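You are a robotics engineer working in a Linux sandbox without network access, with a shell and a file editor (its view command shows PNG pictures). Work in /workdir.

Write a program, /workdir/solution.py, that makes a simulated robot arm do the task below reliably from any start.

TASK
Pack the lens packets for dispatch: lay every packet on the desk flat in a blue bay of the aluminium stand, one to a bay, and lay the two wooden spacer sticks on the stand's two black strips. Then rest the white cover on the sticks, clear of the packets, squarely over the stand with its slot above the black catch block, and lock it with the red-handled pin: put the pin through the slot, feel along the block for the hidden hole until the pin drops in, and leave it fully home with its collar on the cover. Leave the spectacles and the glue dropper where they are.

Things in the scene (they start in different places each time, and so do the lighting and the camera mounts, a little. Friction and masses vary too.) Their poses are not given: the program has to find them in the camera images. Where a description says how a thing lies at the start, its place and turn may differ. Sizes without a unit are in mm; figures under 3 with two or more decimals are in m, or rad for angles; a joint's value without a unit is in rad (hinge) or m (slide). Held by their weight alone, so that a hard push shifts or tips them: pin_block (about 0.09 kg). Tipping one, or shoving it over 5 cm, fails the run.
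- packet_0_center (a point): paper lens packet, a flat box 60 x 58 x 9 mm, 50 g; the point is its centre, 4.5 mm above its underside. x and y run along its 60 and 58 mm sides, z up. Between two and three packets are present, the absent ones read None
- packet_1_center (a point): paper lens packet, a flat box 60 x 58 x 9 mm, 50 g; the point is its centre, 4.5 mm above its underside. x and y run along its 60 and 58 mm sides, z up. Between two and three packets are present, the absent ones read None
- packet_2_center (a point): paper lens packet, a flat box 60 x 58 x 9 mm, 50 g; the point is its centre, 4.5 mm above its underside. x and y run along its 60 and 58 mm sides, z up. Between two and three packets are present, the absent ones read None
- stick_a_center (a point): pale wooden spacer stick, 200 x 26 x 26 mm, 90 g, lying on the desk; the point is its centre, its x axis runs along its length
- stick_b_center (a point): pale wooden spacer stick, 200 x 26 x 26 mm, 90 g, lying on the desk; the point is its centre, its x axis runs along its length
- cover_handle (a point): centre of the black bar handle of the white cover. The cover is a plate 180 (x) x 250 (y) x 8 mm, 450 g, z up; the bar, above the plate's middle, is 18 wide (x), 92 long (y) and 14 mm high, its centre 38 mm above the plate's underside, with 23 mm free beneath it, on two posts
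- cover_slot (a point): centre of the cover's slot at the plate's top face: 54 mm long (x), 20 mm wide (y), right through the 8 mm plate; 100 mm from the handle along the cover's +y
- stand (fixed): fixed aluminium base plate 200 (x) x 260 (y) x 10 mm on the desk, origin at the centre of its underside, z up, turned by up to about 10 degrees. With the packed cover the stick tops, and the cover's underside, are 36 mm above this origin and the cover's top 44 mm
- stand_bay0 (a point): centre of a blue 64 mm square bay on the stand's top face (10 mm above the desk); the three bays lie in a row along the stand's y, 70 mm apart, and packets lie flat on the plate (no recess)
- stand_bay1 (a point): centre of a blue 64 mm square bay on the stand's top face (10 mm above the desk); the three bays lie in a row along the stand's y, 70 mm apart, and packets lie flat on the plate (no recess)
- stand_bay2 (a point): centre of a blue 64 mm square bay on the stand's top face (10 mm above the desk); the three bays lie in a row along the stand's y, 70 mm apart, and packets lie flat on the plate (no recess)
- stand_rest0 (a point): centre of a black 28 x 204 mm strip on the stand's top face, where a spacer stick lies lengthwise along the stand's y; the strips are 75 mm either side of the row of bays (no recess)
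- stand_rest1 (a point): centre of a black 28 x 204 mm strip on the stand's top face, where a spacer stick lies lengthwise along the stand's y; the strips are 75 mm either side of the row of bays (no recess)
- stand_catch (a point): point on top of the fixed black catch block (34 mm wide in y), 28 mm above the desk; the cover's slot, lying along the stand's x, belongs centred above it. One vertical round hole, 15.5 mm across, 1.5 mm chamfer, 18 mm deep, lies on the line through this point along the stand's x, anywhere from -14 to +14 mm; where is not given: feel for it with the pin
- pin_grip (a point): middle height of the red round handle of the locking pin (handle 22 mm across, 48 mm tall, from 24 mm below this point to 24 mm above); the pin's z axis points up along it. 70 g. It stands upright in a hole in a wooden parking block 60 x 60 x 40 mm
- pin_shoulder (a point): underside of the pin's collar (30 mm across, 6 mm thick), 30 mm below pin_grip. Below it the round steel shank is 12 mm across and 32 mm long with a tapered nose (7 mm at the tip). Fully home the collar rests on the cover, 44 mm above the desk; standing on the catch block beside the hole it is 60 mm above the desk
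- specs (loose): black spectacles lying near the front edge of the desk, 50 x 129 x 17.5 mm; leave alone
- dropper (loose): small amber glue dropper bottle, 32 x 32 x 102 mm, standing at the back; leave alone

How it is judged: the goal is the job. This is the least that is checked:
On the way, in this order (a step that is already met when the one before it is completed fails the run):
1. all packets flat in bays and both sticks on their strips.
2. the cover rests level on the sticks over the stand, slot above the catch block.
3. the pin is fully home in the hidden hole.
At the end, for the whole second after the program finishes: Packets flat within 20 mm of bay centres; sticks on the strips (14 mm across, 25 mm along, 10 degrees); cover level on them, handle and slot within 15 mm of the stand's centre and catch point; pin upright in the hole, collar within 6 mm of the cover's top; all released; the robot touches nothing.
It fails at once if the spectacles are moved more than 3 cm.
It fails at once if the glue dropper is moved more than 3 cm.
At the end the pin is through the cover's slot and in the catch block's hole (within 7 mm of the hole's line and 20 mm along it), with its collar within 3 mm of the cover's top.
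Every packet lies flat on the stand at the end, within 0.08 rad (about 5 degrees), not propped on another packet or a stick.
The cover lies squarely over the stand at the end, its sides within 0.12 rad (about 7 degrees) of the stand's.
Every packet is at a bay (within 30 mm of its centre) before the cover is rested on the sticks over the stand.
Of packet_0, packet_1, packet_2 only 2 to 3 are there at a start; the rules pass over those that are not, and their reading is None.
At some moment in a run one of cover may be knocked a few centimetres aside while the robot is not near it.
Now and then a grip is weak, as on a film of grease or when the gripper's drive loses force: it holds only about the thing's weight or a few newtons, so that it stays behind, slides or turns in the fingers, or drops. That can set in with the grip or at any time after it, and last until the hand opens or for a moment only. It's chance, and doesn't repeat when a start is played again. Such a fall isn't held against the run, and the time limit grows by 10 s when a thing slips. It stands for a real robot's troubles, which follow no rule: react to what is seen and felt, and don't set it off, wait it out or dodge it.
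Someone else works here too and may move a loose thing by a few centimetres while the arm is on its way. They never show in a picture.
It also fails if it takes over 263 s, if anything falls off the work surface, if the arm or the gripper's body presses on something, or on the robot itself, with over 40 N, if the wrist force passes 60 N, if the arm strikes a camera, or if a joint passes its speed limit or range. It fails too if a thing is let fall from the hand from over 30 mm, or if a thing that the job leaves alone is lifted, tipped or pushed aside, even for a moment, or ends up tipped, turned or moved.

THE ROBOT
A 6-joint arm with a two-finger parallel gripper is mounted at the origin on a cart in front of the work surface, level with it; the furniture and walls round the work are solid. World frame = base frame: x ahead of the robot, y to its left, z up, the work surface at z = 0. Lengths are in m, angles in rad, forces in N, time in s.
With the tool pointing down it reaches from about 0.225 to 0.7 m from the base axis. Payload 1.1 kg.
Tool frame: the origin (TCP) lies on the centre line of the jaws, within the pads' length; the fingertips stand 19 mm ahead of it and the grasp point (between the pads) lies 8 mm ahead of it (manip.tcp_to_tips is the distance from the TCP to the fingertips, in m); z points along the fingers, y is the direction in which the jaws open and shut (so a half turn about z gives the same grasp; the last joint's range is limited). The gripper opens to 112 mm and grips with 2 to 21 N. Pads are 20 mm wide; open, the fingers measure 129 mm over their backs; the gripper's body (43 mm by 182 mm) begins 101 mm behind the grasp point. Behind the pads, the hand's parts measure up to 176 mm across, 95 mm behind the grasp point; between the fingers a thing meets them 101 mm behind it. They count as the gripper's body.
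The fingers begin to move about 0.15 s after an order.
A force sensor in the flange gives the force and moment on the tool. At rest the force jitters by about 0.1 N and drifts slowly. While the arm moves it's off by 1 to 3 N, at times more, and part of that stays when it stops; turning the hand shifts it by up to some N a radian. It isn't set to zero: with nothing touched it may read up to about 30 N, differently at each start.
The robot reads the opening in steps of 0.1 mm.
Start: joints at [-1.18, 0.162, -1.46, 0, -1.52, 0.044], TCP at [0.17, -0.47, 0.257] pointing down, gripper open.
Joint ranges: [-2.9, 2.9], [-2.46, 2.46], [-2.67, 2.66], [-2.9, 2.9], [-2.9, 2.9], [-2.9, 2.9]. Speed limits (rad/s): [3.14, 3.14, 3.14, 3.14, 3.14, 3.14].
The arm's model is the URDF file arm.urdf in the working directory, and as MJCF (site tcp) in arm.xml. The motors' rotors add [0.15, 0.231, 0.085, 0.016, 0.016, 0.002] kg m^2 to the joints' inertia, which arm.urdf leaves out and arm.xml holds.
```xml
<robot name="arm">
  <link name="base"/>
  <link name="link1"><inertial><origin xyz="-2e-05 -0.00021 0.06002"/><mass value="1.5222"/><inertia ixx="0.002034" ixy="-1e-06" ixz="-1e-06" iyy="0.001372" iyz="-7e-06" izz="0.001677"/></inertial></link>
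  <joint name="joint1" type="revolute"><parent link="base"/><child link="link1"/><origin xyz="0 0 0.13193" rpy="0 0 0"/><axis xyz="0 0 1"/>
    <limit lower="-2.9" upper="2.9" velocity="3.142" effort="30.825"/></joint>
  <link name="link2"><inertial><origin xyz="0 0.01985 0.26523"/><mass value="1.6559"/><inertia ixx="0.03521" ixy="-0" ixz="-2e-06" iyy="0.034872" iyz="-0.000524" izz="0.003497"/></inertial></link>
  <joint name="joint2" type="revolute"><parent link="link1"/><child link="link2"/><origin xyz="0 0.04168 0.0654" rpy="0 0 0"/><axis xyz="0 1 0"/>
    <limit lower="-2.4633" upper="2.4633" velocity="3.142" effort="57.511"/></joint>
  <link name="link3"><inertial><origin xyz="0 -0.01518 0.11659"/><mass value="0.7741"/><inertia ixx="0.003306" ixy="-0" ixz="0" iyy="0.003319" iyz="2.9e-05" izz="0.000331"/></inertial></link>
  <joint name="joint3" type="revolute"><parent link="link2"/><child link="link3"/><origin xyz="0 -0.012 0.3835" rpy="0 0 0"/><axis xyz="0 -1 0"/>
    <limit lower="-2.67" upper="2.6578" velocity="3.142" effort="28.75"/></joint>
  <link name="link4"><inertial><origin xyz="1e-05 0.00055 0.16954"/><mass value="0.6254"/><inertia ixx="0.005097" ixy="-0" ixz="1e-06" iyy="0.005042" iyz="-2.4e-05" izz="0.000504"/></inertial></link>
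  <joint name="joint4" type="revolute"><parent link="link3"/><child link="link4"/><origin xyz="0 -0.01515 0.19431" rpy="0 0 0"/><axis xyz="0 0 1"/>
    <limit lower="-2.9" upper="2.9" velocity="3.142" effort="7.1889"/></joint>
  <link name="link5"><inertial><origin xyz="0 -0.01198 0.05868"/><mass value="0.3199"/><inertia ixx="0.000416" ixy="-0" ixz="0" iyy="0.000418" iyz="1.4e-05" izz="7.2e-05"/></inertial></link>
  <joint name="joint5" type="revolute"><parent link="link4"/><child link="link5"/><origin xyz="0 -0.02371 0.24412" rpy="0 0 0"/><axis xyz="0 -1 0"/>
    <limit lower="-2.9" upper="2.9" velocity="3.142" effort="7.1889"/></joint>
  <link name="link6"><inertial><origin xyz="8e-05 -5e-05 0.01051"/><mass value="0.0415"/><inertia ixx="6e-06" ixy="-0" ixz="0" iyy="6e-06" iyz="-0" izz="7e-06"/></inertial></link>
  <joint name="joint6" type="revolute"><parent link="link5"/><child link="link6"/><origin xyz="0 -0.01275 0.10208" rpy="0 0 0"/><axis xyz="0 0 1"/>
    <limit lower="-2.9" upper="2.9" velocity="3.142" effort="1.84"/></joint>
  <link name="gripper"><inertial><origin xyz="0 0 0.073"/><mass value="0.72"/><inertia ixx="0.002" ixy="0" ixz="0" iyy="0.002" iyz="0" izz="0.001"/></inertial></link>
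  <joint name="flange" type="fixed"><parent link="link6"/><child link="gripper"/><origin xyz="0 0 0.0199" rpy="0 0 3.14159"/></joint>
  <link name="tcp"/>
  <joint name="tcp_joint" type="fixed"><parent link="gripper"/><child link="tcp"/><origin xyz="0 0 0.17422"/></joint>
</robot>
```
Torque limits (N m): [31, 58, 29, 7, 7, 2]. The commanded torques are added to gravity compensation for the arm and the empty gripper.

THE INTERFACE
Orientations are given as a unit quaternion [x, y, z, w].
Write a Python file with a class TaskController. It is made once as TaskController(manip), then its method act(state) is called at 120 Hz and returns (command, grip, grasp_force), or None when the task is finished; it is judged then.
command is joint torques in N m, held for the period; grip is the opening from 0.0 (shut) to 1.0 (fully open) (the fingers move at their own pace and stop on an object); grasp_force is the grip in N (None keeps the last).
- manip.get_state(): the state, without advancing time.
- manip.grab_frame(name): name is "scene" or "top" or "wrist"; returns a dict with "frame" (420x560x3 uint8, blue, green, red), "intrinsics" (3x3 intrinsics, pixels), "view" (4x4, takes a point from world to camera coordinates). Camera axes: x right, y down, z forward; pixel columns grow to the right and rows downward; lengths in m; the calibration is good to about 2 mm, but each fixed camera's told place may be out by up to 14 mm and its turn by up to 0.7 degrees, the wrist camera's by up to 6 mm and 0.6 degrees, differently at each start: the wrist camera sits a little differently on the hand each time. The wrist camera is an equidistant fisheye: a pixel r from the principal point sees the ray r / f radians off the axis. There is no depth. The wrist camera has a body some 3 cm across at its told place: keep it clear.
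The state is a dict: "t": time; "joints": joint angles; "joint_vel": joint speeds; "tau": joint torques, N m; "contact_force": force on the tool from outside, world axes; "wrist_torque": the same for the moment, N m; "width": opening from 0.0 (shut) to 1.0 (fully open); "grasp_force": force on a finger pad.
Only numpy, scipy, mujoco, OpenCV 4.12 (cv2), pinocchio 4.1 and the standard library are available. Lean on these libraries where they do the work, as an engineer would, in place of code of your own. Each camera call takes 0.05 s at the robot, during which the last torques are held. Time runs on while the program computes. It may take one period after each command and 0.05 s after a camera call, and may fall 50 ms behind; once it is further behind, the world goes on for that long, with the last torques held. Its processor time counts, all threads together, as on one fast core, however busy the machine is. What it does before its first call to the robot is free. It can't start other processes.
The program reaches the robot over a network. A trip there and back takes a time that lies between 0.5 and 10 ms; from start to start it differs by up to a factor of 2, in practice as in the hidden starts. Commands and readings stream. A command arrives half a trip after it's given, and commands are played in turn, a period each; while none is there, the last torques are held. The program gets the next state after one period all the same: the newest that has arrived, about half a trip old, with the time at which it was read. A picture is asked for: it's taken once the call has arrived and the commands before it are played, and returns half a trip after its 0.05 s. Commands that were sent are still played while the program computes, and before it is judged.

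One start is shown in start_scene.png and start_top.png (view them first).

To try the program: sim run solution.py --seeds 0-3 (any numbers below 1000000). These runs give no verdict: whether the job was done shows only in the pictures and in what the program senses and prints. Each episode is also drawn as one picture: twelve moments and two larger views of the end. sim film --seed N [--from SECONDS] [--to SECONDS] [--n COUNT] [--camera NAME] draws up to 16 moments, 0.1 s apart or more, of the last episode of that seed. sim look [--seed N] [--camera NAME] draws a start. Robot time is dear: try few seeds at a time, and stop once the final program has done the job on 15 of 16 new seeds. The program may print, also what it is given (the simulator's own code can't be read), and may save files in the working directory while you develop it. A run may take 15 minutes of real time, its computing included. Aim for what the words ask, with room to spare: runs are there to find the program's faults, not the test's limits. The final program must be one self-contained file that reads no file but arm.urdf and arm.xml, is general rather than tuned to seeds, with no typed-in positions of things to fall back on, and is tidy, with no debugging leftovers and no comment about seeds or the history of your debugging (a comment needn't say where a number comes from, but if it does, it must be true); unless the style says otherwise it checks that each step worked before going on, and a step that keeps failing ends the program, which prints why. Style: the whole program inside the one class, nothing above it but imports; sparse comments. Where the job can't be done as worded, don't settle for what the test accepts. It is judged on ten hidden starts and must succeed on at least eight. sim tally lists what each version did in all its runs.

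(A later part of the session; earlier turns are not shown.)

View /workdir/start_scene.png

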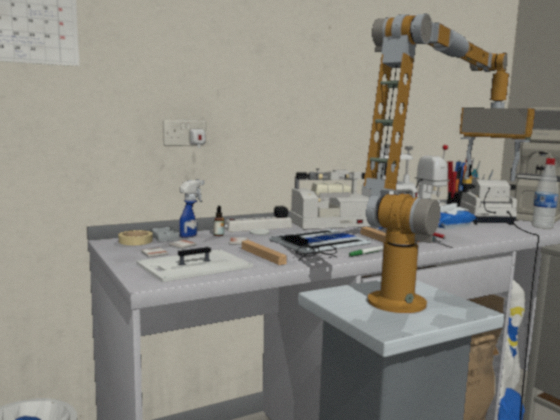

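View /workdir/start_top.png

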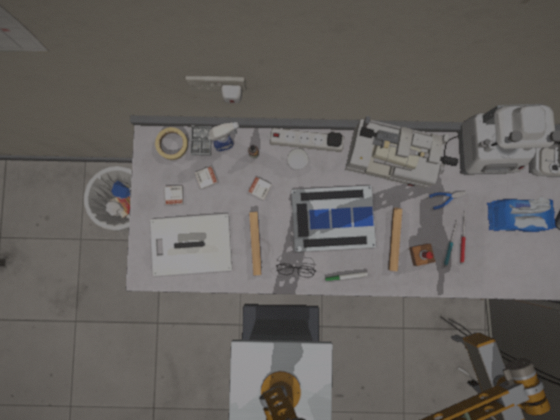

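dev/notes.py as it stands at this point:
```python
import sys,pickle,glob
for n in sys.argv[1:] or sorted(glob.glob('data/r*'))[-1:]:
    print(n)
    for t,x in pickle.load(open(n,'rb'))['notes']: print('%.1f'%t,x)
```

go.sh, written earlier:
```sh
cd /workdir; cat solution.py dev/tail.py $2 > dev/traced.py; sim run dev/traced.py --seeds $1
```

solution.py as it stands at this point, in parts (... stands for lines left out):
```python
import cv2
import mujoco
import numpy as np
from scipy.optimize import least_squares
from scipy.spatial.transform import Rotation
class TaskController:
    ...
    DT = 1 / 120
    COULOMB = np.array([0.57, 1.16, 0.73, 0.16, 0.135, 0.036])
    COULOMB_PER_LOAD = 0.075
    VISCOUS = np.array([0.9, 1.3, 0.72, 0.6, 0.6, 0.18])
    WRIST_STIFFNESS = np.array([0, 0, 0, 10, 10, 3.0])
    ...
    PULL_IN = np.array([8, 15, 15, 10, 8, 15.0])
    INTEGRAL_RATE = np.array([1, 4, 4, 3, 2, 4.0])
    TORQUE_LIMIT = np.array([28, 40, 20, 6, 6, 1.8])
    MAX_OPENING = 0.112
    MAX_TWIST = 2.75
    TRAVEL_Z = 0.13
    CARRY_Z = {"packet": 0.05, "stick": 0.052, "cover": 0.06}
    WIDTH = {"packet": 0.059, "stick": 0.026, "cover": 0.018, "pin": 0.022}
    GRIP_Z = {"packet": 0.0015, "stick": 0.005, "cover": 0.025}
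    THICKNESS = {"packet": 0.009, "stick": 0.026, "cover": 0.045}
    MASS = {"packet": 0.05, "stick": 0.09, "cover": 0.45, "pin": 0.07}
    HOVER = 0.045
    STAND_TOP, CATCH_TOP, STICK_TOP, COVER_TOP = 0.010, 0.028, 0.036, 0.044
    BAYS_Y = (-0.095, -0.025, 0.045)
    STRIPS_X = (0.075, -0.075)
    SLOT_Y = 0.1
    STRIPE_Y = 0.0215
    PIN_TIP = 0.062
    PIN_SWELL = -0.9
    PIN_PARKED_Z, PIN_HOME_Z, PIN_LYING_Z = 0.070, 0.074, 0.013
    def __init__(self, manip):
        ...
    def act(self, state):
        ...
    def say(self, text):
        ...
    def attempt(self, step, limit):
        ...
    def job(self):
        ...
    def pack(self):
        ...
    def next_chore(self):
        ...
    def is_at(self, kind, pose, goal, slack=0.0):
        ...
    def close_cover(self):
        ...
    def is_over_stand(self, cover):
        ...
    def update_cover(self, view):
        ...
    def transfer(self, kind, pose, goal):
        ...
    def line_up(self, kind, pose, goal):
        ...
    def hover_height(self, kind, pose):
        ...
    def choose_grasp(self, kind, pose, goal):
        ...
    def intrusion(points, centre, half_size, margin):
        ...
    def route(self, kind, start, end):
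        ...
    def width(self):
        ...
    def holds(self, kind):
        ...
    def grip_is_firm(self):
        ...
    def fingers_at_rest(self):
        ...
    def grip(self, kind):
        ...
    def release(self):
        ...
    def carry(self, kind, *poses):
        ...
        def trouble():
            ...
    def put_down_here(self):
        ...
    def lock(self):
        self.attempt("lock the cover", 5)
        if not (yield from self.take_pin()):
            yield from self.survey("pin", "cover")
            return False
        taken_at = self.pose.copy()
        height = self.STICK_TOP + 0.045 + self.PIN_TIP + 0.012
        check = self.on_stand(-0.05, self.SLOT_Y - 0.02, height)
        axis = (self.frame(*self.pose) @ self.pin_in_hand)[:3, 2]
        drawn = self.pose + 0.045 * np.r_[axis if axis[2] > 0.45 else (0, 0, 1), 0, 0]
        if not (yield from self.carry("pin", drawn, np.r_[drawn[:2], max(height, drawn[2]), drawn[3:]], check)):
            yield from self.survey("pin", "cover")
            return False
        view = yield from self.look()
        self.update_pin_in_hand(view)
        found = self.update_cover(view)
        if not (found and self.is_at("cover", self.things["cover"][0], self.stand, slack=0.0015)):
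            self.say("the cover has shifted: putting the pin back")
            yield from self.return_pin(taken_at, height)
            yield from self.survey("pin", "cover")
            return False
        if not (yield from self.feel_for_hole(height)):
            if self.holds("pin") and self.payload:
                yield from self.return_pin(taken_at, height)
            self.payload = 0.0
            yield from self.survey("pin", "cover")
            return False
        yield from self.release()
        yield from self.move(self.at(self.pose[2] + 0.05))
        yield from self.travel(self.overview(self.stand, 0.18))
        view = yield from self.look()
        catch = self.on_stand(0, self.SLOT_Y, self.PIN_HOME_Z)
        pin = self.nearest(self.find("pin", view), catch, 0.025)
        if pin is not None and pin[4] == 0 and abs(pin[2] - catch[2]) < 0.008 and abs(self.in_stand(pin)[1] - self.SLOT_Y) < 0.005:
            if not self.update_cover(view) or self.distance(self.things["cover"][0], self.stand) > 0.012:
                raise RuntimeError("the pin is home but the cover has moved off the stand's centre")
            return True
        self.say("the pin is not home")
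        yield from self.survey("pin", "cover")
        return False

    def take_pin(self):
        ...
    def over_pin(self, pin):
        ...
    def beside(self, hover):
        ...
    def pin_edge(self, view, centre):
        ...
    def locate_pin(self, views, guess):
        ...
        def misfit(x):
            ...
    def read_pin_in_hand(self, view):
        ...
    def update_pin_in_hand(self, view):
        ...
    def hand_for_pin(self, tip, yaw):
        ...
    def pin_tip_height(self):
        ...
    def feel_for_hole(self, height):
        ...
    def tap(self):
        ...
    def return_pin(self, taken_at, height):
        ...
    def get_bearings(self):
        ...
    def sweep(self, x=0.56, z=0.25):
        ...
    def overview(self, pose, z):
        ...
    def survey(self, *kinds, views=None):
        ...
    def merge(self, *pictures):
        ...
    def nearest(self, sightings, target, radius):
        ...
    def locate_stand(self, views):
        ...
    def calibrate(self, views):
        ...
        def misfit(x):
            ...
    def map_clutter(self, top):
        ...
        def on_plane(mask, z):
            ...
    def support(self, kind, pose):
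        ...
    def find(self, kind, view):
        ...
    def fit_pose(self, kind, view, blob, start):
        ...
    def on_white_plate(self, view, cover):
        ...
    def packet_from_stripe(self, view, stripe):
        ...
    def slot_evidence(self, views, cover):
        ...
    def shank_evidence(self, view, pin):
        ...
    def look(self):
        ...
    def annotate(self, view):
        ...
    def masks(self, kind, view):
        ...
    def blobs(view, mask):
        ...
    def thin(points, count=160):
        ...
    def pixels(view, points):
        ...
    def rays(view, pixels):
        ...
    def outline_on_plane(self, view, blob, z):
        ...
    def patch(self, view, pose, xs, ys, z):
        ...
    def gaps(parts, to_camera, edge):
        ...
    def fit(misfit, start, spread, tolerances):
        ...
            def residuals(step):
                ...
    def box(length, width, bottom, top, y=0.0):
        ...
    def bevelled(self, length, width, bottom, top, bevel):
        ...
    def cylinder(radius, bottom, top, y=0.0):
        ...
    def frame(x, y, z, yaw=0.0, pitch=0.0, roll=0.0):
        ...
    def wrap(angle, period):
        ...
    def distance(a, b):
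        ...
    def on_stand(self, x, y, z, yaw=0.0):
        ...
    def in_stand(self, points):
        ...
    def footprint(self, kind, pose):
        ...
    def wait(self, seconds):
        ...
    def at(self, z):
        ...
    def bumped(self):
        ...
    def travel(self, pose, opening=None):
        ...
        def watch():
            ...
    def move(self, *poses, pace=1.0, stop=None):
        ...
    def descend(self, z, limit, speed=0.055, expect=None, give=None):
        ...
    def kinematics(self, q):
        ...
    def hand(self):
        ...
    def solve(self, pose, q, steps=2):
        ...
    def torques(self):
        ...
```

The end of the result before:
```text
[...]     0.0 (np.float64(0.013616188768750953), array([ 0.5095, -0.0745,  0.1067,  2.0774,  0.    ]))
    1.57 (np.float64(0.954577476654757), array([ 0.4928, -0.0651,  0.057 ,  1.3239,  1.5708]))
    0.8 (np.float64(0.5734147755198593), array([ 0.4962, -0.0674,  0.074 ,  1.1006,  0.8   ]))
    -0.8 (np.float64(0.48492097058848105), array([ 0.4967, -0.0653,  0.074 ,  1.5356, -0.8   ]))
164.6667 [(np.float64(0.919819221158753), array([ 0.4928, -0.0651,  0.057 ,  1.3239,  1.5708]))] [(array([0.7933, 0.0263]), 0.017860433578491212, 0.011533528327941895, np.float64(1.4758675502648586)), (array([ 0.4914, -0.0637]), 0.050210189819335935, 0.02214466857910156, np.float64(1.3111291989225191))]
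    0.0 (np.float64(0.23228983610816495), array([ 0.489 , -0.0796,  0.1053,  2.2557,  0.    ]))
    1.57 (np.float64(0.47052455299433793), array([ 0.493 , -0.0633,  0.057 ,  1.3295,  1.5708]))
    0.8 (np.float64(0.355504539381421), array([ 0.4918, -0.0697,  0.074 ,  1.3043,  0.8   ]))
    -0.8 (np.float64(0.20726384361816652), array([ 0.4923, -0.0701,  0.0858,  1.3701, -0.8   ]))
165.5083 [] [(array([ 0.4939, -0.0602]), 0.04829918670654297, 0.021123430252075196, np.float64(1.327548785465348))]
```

```bash
cd /workdir; sed -i 's/if self.holds("pin") and self.payload:/if self.holds("pin"):/' solution.py
sed "s/PLAN/{'packet':.62}/" dev/inj.py > /tmp/i.py; cat >> /tmp/i.py <<'EOF'
    shift=1
    def transfer(s,kind,pose,goal):
        if kind=='cover' and s.shift==1:
            s.shift=2; s.say('INJECT offset cover')
            r=yield from super().transfer(kind,pose,s.on_stand(.018,-.022,.036,.06)); s.things['cover']=[goal.copy()]; return r
        return (yield from super().transfer(kind,pose,goal))
    def update_cover(s,v):
        if s.shift==2: s.shift=3; return True
        if s.shift==3: s.shift=4; s.later=1
        return super().update_cover(v)
    later=0
    def take_pin(s):
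        if s.later: s.later=0; s.drops['pin']=.98
        return (yield from super().take_pin())
EOF
sh dev/go.sh 7 /tmp/i.py | grep -v '^    \['; python dev/notes.py | grep -v 'descend to \(1.5\|5.0\|7.0\)\|grip .* 21.0\|reading'
```

```text
seed 7: ran (158.95 s, 5.13 s of it while the program computed)
  peaks (forces smoothed over 0.04 s; joint_speed as a share of its limit): {'wrist_N': 6.76, 'joint_speed': 0.82}; upsets: ['cover knocked at 12.8 s']
  printed:
    data/r1799220706.99.pkl
seed 7 drawn, picture: /workdir/pics/film_12_7.png
1 run
data/r1799220706.99.pkl
12.0   survey pa[158, 408, 0, 1, 0] pa[173, 304, 0, -163, 0] st[8, 213, 0, 24, 0] st[-43, -205, 0, 4, 0] co[-44, 448, 0, -9, 0] pi[-28, -334, 70, 54, 0]
12.0 found 2 packets, both sticks, the cover and the pin
12.0 moving a packet
18.9 INJECT drop packet
19.2 the packet slipped
25.2   survey pa[158, 408, 0, 1, 0] pa[9, 31, 10, -104, 0] st[8, 213, 0, 24, 0] st[-43, -205, 0, 4, 0]
25.2 moving a packet
29.0   descend to 11.5: False at 11.9, xy err [ 0.2 -0.1]
32.1 moving a packet
41.1 moving a stick
48.8 moving a stick
62.5   survey pa[1, 46, 10, -90, 0] pa[0, -95, 10, 0, 0] st[75, 0, 10, 90, 0] st[-75, 0, 10, 90, 0] co[-95, 470, 0, -9, 0]
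62.5 2 packets and both sticks are in place
62.5 INJECT offset cover
62.5 moving a cover
66.0   descend to 25.0: False at 25.3, xy err [-0.5  1.5]
71.1   descend to 49.0: True at 61.7, xy err [-0.2  0.3]
73.6 the cover is seated
73.6 fetching the pin
75.9   locate_pin [ 0.5435 -0.4614  0.07    0.5809  0.    ] from [ 0.5436 -0.4615  0.07    1.0416  0.    ]
77.4   descend to 58.0: False at 58.5, xy err [0.3 0.3]
80.6   in hand True slide 0.2 turn -0.002 tip 105.3
80.6   cover True [ 18.2 -21.3] z 36.0 yaw 0.060
80.6 the cover has shifted: putting the pin back
84.8   descend to 54.8: True at 58.4, xy err [ 0.  -0.3]
90.4   survey pi[-28, -334, 70, 54, 0] co[19, -22, 36, 4, 0]
90.4 taking the cover off to check what is beneath
90.4 moving a cover
94.6   descend to 61.0: False at 61.4, xy err [0.8 0.7]
100.0   descend to 13.0: True at 25.5, xy err [-0.1 -0.1]
106.1   survey co[-43, 448, 0, 4, 0]
110.6   survey pa[1, 46, 10, -90, 0] pa[0, -95, 10, 0, 0] st[75, 0, 10, 90, 0] st[-75, 0, 10, 90, 0] co[-43, 448, 0, 4, 0]
110.6 2 packets and both sticks are in place
110.6 moving a cover
114.5   descend to 25.0: False at 25.3, xy err [-0.1  0.4]
119.3   descend to 49.0: True at 61.4, xy err [-0.   0.1]
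121.8   cover True [0.2 0.3] z 36.0 yaw -0.001
121.8 the cover is seated
121.8 fetching the pin
124.2   locate_pin [ 0.5434 -0.4615  0.07    0.5756  0.    ] from [ 0.5434 -0.4616  0.07    1.0381  0.    ]
125.8   descend to 58.0: False at 58.5, xy err [-1.  -1.3]
127.5 INJECT drop pin
127.8 the pin slipped
132.7   survey pi[-37, -193, 13, 90, 90] co[1, 0, 36, 0, 0]
132.7 the cover is seated
132.7 fetching the pin
137.1   locate_pin [ 0.5197 -0.3222  0.0142  1.7136  1.6149] from [ 0.52   -0.3218  0.013   1.6819  1.5708]
139.1   descend to 7.6: False at 8.0, xy err [ 0.2 -0. ]
143.3   in hand True slide -0.3 turn -0.018 tip 142.4
143.3   cover True [0.1 0.7] z 36.0 yaw 0.002
147.3   in hand True slide 0.0 turn -0.047 tip 93.4
149.7   descend to 61.6: True at 88.0, xy err [-0.1 -0.1]
149.8   in hand True slide 0.6 turn -0.009 tip 29.0
151.8   descend to 62.8: True at 72.9, xy err [ 0.5 -0.9]
152.0   in hand True slide 0.4 turn -0.015 tip 13.4
152.0 the pin dropped in +6 mm along the block
157.2   cover True [0.1 0.3] z 36.0 yaw -0.001
157.2 done: packed, covered and locked
```

View /workdir/pics/film_12_7.png

```bash
cd /workdir; sim film --seed 7 --from 127 --to 156 --n 16 --camera top; sed -n 1,420p solution.py
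```

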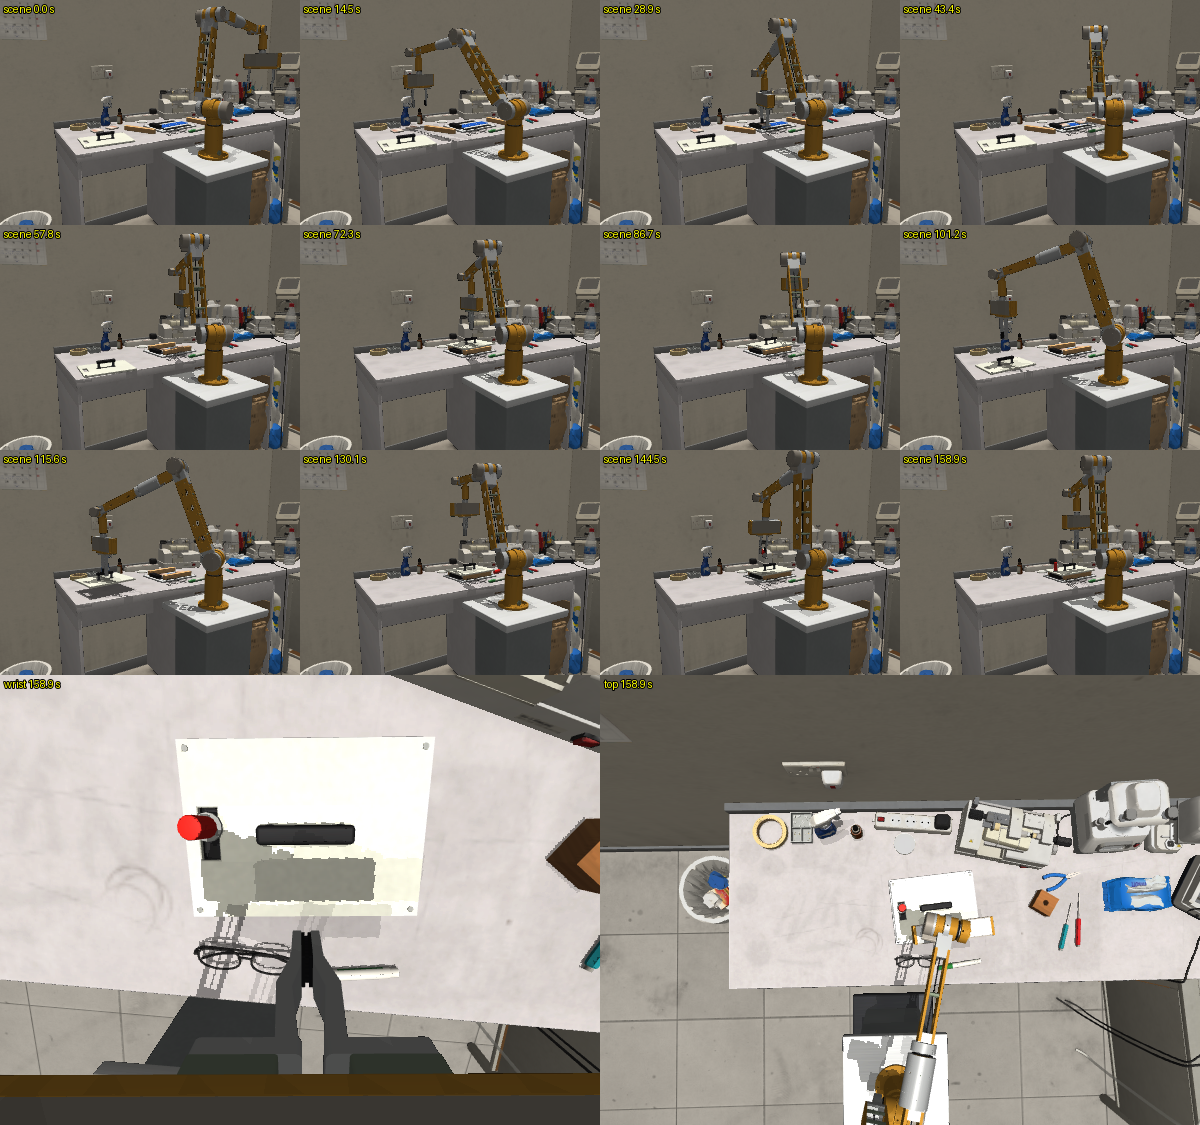

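```text
picture: /workdir/pics/part_0_7.png
import cv2
import mujoco
import numpy as np
from scipy.optimize import least_squares
from scipy.spatial.transform import Rotation


class TaskController:
    """Packs the lens packets, covers them and locks the cover.

    A pose is [x, y, z, yaw, pitch]. For the hand it is the point between the fingertips, the heading of
    the camera's side and the lean about the jaw axis. For a packet, a stick or the cover it is the centre
    of the underside, and for the pin the middle of the handle. The steps are generators that yield once
    per control period.
    """

    DT = 1 / 120
    COULOMB = np.array([0.57, 1.16, 0.73, 0.16, 0.135, 0.036])
    COULOMB_PER_LOAD = 0.075
    VISCOUS = np.array([0.9, 1.3, 0.72, 0.6, 0.6, 0.18])
    WRIST_STIFFNESS = np.array([0, 0, 0, 10, 10, 3.0])
    # Joints 1 and 5 carry no weight and rattle in their backlash if pulled in too keenly.
    PULL_IN = np.array([8, 15, 15, 10, 8, 15.0])
    INTEGRAL_RATE = np.array([1, 4, 4, 3, 2, 4.0])
    TORQUE_LIMIT = np.array([28, 40, 20, 6, 6, 1.8])

    MAX_OPENING = 0.112
    MAX_TWIST = 2.75
    TRAVEL_Z = 0.13
    CARRY_Z = {"packet": 0.05, "stick": 0.052, "cover": 0.06}
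    WIDTH = {"packet": 0.059, "stick": 0.026, "cover": 0.018, "pin": 0.022}
    GRIP_Z = {"packet": 0.0015, "stick": 0.005, "cover": 0.025}
    THICKNESS = {"packet": 0.009, "stick": 0.026, "cover": 0.045}
    MASS = {"packet": 0.05, "stick": 0.09, "cover": 0.45, "pin": 0.07}
    HOVER = 0.045

    STAND_TOP, CATCH_TOP, STICK_TOP, COVER_TOP = 0.010, 0.028, 0.036, 0.044
    BAYS_Y = (-0.095, -0.025, 0.045)
    STRIPS_X = (0.075, -0.075)
    SLOT_Y = 0.1
    STRIPE_Y = 0.0215
    PIN_TIP = 0.062
    PIN_SWELL = -0.9
    PIN_PARKED_Z, PIN_HOME_Z, PIN_LYING_Z = 0.070, 0.074, 0.013

    def __init__(self, manip):
        cv2.setNumThreads(1)
        self.model = mujoco.MjModel.from_xml_path("arm.xml")
        self.data = mujoco.MjData(self.model)
        self.shapes = {
            "bays": [self.box(0.064, 0.064, self.STAND_TOP, self.STAND_TOP, y) for y in self.BAYS_Y],
            "packet": [self.box(0.0527, 0.0115, 0.009, 0.009)],
            "stick": [self.bevelled(0.2, 0.026, 0, 0.026, 0.0015)],
            "cover": [self.bevelled(0.018, 0.092, 0.031, 0.045, 0.0033)]
            + [self.cylinder(radius, 0.008, top, y) for radius, top in ((0.0093, 0.011), (0.006, 0.031)) for y in (-0.036, 0.036)],
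            "pin": [self.cylinder(0.0108, -0.0235, 0.0235)],
        }
        self.manip = manip
        self.tips = manip.tcp_to_tips
        self.state = manip.get_state()
        hand = self.hand()
        self.pose = np.r_[hand[:3, 3], np.arctan2(hand[1, 0], hand[0, 0]), 0]
        self.q_ref = self.solve(self.pose, np.array(self.state["joints"]), 5)
        self.v_ref, self.integral, self.drift, self.last_error = np.zeros((4, 6))
        self.force = np.array(self.state["contact_force"], float)
        self.slow_force = self.force.copy()
        self.opening, self.squeeze, self.payload = self.MAX_OPENING, 21.0, 0.0
        self.coasting, self.steady = False, 0
        self.mount, self.correction, self.white, self.stand = None, np.eye(4), None, None
        self.things, self.expected, self.tries = {}, {"packet": 2, "stick": 2, "cover": 1, "pin": 1}, {}
        self.hidden, self.snags = [], np.zeros((0, 2))
        self.program = self.job()

    def act(self, state):
        self.state = state
        self.force += 0.4 * (np.asarray(state["contact_force"]) - self.force)
        self.slow_force += 0.03 * (self.force - self.slow_force)
        try:
            next(self.program)
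        except StopIteration:
            return None
        except RuntimeError as reason:
            self.say(f"giving up: {reason}")
            return None
        return self.torques(), float(np.clip(self.opening / self.MAX_OPENING, 0, 1)), self.squeeze

    def say(self, text):
        print(f"[{self.state['t']:5.1f} s] {text}")

    def attempt(self, step, limit):
        self.tries[step] = self.tries.get(step, 0) + 1
        if self.tries[step] > limit:
            raise RuntimeError(f"could not {step} in {limit} tries")

    # ---------------------------------------------------------------- the job

    def job(self):
        yield from self.get_bearings()
        self.cover_rest = self.things["cover"][0].copy()
        yield from self.pack()
        while True:
            yield from self.close_cover()
            if (yield from self.lock()):
                self.say("done: packed, covered and locked")
                return

    def pack(self):
        while True:
            while chore := self.next_chore():
                kind, index, goal = chore
                self.attempt(f"lay the {kind}s", 8)
                if (yield from self.transfer(kind, self.things[kind][index], goal)) and not self.hidden:
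                    self.things[kind][index] = goal
                else:
                    yield from self.survey("packet", "stick")
            yield from self.survey("packet", "stick", "cover")
            if not self.next_chore():
                self.say(f"{len(self.things['packet'])} packets and both sticks are in place")
                return

    def next_chore(self):
        """The next (kind, index, goal) to be moved, or None when the stand is packed."""
        places = {"packet": [self.on_stand(0, y, self.STAND_TOP) for y in self.BAYS_Y],
                  "stick": [self.on_stand(x, 0, self.STAND_TOP, np.pi / 2) for x in self.STRIPS_X]}
        chores = []
        for kind, goals in places.items():
            poses = [] if kind in self.hidden else self.things[kind]
            for index, pose in enumerate(poses):
                if any(self.is_at(kind, pose, goal) for goal in goals):
                    continue
                others = poses[:index] + poses[index + 1:]
                free = [goal for goal in goals if all(self.distance(other, goal) > 0.055 for other in others)]
                free = free or [goal for goal in goals if not any(self.is_at(kind, other, goal) for other in others)]
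                goal = next((goal for goal in free if self.distance(pose, goal) < 0.04), free[0])
                across_bays = kind == "stick" and np.any(np.all(np.abs(self.in_stand(self.footprint(kind, pose))) < (0.04, 0.13), axis=1))
                chores.append((not across_bays, kind, self.distance(pose, self.stand), index, goal))
        if not chores:
            return None
        _, kind, _, index, goal = min(chores, key=lambda chore: chore[:4])
        return kind, index, goal

    def is_at(self, kind, pose, goal, slack=0.0):
        offset = np.abs(self.in_stand(pose) - self.in_stand(goal))
        period, turn, room = {"packet": (np.pi / 2, 0.1, (0.008, 0.006)), "stick": (np.pi, 0.05, (0.006, 0.012)),
                              "cover": (2 * np.pi, 0.035, (0.005, 0.0035))}[kind]
        return np.all(offset - slack < room) and abs(self.wrap(pose[3] - goal[3], period)) < turn

    def close_cover(self):
        goal = self.on_stand(0, 0, self.STICK_TOP)
        mishap = False
        while mishap or not self.is_at("cover", self.things["cover"][0], goal):
            self.attempt("seat the cover", 7)
            cover = self.things["cover"][0]
            if self.is_over_stand(cover) and (mishap or self.distance(cover, goal) > 0.012):
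                self.say("taking the cover off to check what is beneath")
                yield from self.transfer("cover", cover, np.r_[self.cover_rest[:2], 0, cover[3], 0])
            elif (yield from self.transfer("cover", cover, goal)):
                yield from self.travel(self.overview(self.stand, 0.18))
                if self.update_cover((yield from self.look())):
                    continue
            yield from self.survey("cover")
            mishap = self.is_over_stand(self.things["cover"][0])
            if not mishap:
                yield from self.pack()
        self.say("the cover is seated")

    def is_over_stand(self, cover):
        return np.any(np.all(np.abs(self.in_stand(self.footprint("cover", cover))) < (0.1, 0.13), axis=1))

    def update_cover(self, view):
        cover = self.nearest(self.find("cover", view), self.stand, 0.1)
        if cover is None:
            return False
        cover[3] = self.things["cover"][0][3] + self.wrap(cover[3] - self.things["cover"][0][3], np.pi)
        if self.distance(cover, self.stand) < 0.008:
            # Only the end with the slot shows the black catch block.
            ends = [np.median(self.patch(view, cover, (-0.015, 0.015), (y - 0.004, y + 0.004), 0.004)) for y in (self.SLOT_Y, -self.SLOT_Y)]
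            if ends[1] < 0.6 * ends[0]:
                cover[3] += np.pi
        self.things["cover"] = [cover]
        return True

    # ---------------------------------------------------------------- pick and place

    def transfer(self, kind, pose, goal):
        self.say(f"moving a {kind}")
        grasp = yield from self.line_up(kind, pose, goal)
        if grasp is None:
            self.say(f"the {kind} is not where it was")
            return False
        pose, yaw, goal_yaw = grasp
        grip_z = self.GRIP_Z[kind]
        if (yield from self.descend(pose[2] + grip_z, 7)):
            if self.pose[2] > pose[2] + self.THICKNESS[kind] - 0.004:
                self.say(f"something is in the way of the fingers round the {kind}")
                self.snags = np.r_[self.snags, pose[:2] + np.outer((-0.5, 0.5), self.frame(*self.pose)[:2, 1]) * (self.opening + 0.008)]
                return False
            yield from self.move(self.at(self.pose[2] + 0.001))
        grip_z = self.pose[2] - pose[2]
        if not (yield from self.grip(kind)):
            return False
        height = max(self.CARRY_Z[kind] + grip_z, self.pose[2] + 0.022)
        end = np.r_[goal[:2], height, goal_yaw, 0]
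        if not (yield from self.carry(kind, self.at(height), *self.route(kind, self.at(height), end))):
            return False
        if kind == "cover":
            self.things["cover"] = [goal.copy()]
        yield from self.wait(0.15)
        rest_z = goal[2] + grip_z
        landed = yield from self.descend(max(rest_z - 0.012, goal[2] - 0.003), 5 + 9.81 * self.payload, expect=rest_z)
        as_planned = landed and self.holds(kind) and (self.pose[2] < rest_z + 0.006 or pose[2] != self.support(kind, pose))
        yield from self.release()
        if not as_planned:
            self.say(f"the {kind} did not come down as expected")
        return as_planned

    def line_up(self, kind, pose, goal):
        """Hovers over a thing until a fresh picture agrees; returns its pose and the hand's two headings."""
        yaw, goal_yaw = self.choose_grasp(kind, pose, goal)
        opening = self.WIDTH[kind] + (0.014 if kind != "cover" else 0.024)
        yield from self.travel(np.r_[pose[:2], self.hover_height(kind, pose), yaw, 0], opening)
        for _ in range(4):
            seen = self.nearest(self.find(kind, (yield from self.look())), pose, 0.045)
            if seen is None:
                return None
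            turn = self.wrap(seen[3] - pose[3], np.pi / 2 if kind == "packet" else np.pi)
            seen[3], yaw = pose[3] + turn, yaw + turn
            if abs(np.arctan2(seen[1], seen[0]) - yaw) > self.MAX_TWIST + 0.1:
                return None
            settled = self.distance(seen, pose) < 0.006 and abs(turn) < 0.1
            pose = seen
            yield from self.move(np.r_[pose[:2], self.pose[2], yaw, 0])
            if settled:
                return pose, yaw, goal_yaw
        return None

    def hover_height(self, kind, pose):
        return max(pose[2], 0) + self.HOVER + (0.03 if kind == "cover" else 0.005)

    def choose_grasp(self, kind, pose, goal):
        """The headings at pick-up and set-down that keep the hand clearest of its neighbours and turn it least."""
        step, first = (np.pi / 2, 0) if kind == "packet" else (np.pi, np.pi / 2 * (kind == "cover"))
        neighbours = [self.footprint(other, thing) for other in ("packet", "stick", "cover") for thing in self.things[other] if thing is not pose]
        neighbours = np.vstack(neighbours + [self.dark_clutter, self.snags])
        options = []
        for yaw in self.wrap(pose[3], step) + first + step * np.arange(-3, 4):
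            if kind == "cover":
                ends = yaw + self.wrap(goal[3] - pose[3], 2 * np.pi) + 2 * np.pi * np.arange(-1, 2)
            else:
                ends = self.stand[3] + np.array([-np.pi / 2, np.pi / 2])
            crowding = 0
            if kind == "packet":
                tall, low = ((points - pose[:2]) @ self.frame(0, 0, 0, yaw)[:2, :2] for points in (self.blue_clutter, neighbours))
                crowding = (3 * self.intrusion(tall, (0, 0), (0.022, 0.091), 0.03) + 3 * self.intrusion(tall, (0.075, 0), (0.015, 0.015), 0.03)
                            + self.intrusion(np.abs(low), (0, 0.043), (0.01, 0.007), 0.012))
            for end in ends:
                if max(abs(np.arctan2(pose[1], pose[0]) - yaw), abs(np.arctan2(goal[1], goal[0]) - end)) < self.MAX_TWIST - 0.1:
                    options.append((10 * crowding + abs(end - yaw) + 0.5 * abs(yaw - self.pose[3]), yaw, end))
        if not options:
            raise RuntimeError(f"the wrist cannot turn far enough for the {kind}")
        return min(options)[1:]

    @staticmethod
    def intrusion(points, centre, half_size, margin):
        gaps = np.max(np.abs(points - centre) - half_size, axis=1)
        return max(0.0, 1 - np.min(gaps, initial=margin) / margin)

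    def route(self, kind, start, end):
        """Keeps loads in line with the stand, away from the spectacles in front and the bottles behind."""
        if self.distance(start, end) < 0.06:
            return [end]
        via, pin = start.copy(), self.things["pin"][0]
        via[0] = self.stand[0]
        if kind == "cover":
            via[0] -= 0.025
            via[1], via[3] = max(start[1], end[1]), end[3]
        elif self.distance(start, pin) < 0.2:
            via[:2] = start[:2] + 0.07 * (start[:2] - pin[:2]) / self.distance(start, pin)
        return [via, end]

    def width(self):
        return self.state["width"] * self.MAX_OPENING

    def holds(self, kind):
        return abs(self.width() - self.WIDTH[kind]) < 0.004

    def grip_is_firm(self):
        return self.state["grasp_force"] > 0.4 * self.squeeze

    def fingers_at_rest(self):
        yield from self.wait(0.22)
        for _ in range(25):
            before = self.width()
            yield from self.wait(0.06)
            if abs(self.width() - before) < 0.0004:
                return

    def grip(self, kind):
        opening, self.opening = self.opening, 0.0
        yield from self.fingers_at_rest()
        yield from self.wait(0.1)
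        if self.holds(kind) and self.grip_is_firm():
            self.payload = self.MASS[kind]
            return True
        self.say(f"no firm grip on the {kind}: {self.state['grasp_force']:.0f} N at {self.width() * 1000:.0f} mm")
        self.opening = opening
        yield from self.fingers_at_rest()
        return False

    def release(self):
        self.payload, self.opening = 0.0, self.width() + 0.013
        yield from self.fingers_at_rest()

    def carry(self, kind, *poses):
        """Moves with a load. If it slips, or the grip weakens while it is being lifted, it is put down there and then."""
        start = self.pose.copy()

        def trouble():
            lifting = self.distance(self.pose, start) < 0.0003 and self.pose[2] > start[2] and start[2] < poses[0][2] - 0.02
            return not self.holds(kind) or self.bumped() or (lifting and not self.grip_is_firm())

        if (yield from self.move(*poses, pace=0.8 if kind == "cover" else 1.0, stop=trouble)):
            return True
        self.say(f"the {kind} " + ("bumped into something" if self.holds(kind) and self.grip_is_firm() else "slipped"))
        if self.distance(self.pose, start) < 0.015:
            yield from self.move(np.r_[start[:2], self.pose[2], start[3:]])
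        yield from self.put_down_here()
        return False

    def put_down_here(self):
        yield from self.fingers_at_rest()
        if self.width() > 0.004:
            yield from self.descend(0.002, 5 + 9.81 * self.payload)
            yield from self.release()
        self.payload = 0.0

    # ---------------------------------------------------------------- the pin

    def lock(self):
        self.attempt("lock the cover", 5)
        if not (yield from self.take_pin()):
            yield from self.survey("pin", "cover")
            return False
        taken_at = self.pose.copy()
        height = self.STICK_TOP + 0.045 + self.PIN_TIP + 0.012
        check = self.on_stand(-0.05, self.SLOT_Y - 0.02, height)
        axis = (self.frame(*self.pose) @ self.pin_in_hand)[:3, 2]
        drawn = self.pose + 0.045 * np.r_[axis if axis[2] > 0.45 else (0, 0, 1), 0, 0]
        if not (yield from self.carry("pin", drawn, np.r_[drawn[:2], max(height, drawn[2]), drawn[3:]], check)):
            yield from self.survey("pin", "cover")
            return False
        view = yield from self.look()
        self.update_pin_in_hand(view)
        found = self.update_cover(view)
        if not (found and self.is_at("cover", self.things["cover"][0], self.stand, slack=0.0015)):
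            self.say("the cover has shifted: putting the pin back")
            yield from self.return_pin(taken_at, height)
            yield from self.survey("pin", "cover")
            return False
        if not (yield from self.feel_for_hole(height)):
            if self.holds("pin"):
                yield from self.return_pin(taken_at, height)
            self.payload = 0.0
            yield from self.survey("pin", "cover")
            return False
        yield from self.release()
        yield from self.move(self.at(self.pose[2] + 0.05))
        yield from self.travel(self.overview(self.stand, 0.18))
        view = yield from self.look()
        catch = self.on_stand(0, self.SLOT_Y, self.PIN_HOME_Z)
        pin = self.nearest(self.find("pin", view), catch, 0.025)
        if pin is not None and pin[4] == 0 and abs(pin[2] - catch[2]) < 0.008 and abs(self.in_stand(pin)[1] - self.SLOT_Y) < 0.005:
            if not self.update_cover(view) or self.distance(self.things["cover"][0], self.stand) > 0.012:
                raise RuntimeError("the pin is home but the cover has moved off the stand's centre")
            return True
        self.say("the pin is not home")
        yield from self.survey("pin", "cover")
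        return False

    def take_pin(self):
        self.say("fetching the pin")
        pin = self.things["pin"][0]
        yield from self.travel(self.beside(self.over_pin(pin)), 0.046)
        for _ in range(3):
            hover = self.over_pin(pin)
            views = []
            for pose in (self.beside(hover), hover):
                yield from self.move(pose)
                views.append((yield from self.look()))
            seen = self.locate_pin(views, pin)
            if seen is not None and self.distance(seen, hover) < 0.025:
                pin = seen
                break
            pin = seen if seen is not None else self.nearest(self.find("pin", views[1]), pin, 0.08)
            if pin is None:
                return False
        else:
            return False
        # A fallen pin is taken with the hand leaning towards its top, which saves some of the turn to upright.
        grasp = np.r_[self.over_pin(pin)[:4], min(pin[4], 0.35)]
        grasp[:3] = pin[:3] - (0.007 if pin[4] else 0.012) * self.frame(*grasp)[:3, 2]
        yield from self.move(np.r_[grasp[:2], pin[2] + 0.045, grasp[3:]])
        if (yield from self.descend(grasp[2], 5)) and self.pose[2] > grasp[2] + 0.004:
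            return False
        if not (yield from self.grip("pin")):
            return False
        self.pin_in_hand = self.pin_as_taken = np.linalg.inv(self.frame(*self.pose)) @ self.frame(*pin[:3], grasp[3], pin[4])
        self.first_reading = self.read_pin_in_hand((yield from self.look()))
        if self.first_reading is None or abs(self.first_reading[0]) > 0.012:
            self.say("the pin is not centred in the fingers")
            yield from self.release()
            return False
        return True

    def over_pin(self, pin):
        bearing = np.arctan2(pin[1], pin[0])
        along = bearing + np.clip(self.wrap(pin[3] - bearing, 2 * np.pi), -self.MAX_TWIST, self.MAX_TWIST)
        return np.r_[pin[:2], pin[2] + 0.055, along if pin[4] else self.stand[3], 0]

    def beside(self, hover):
```

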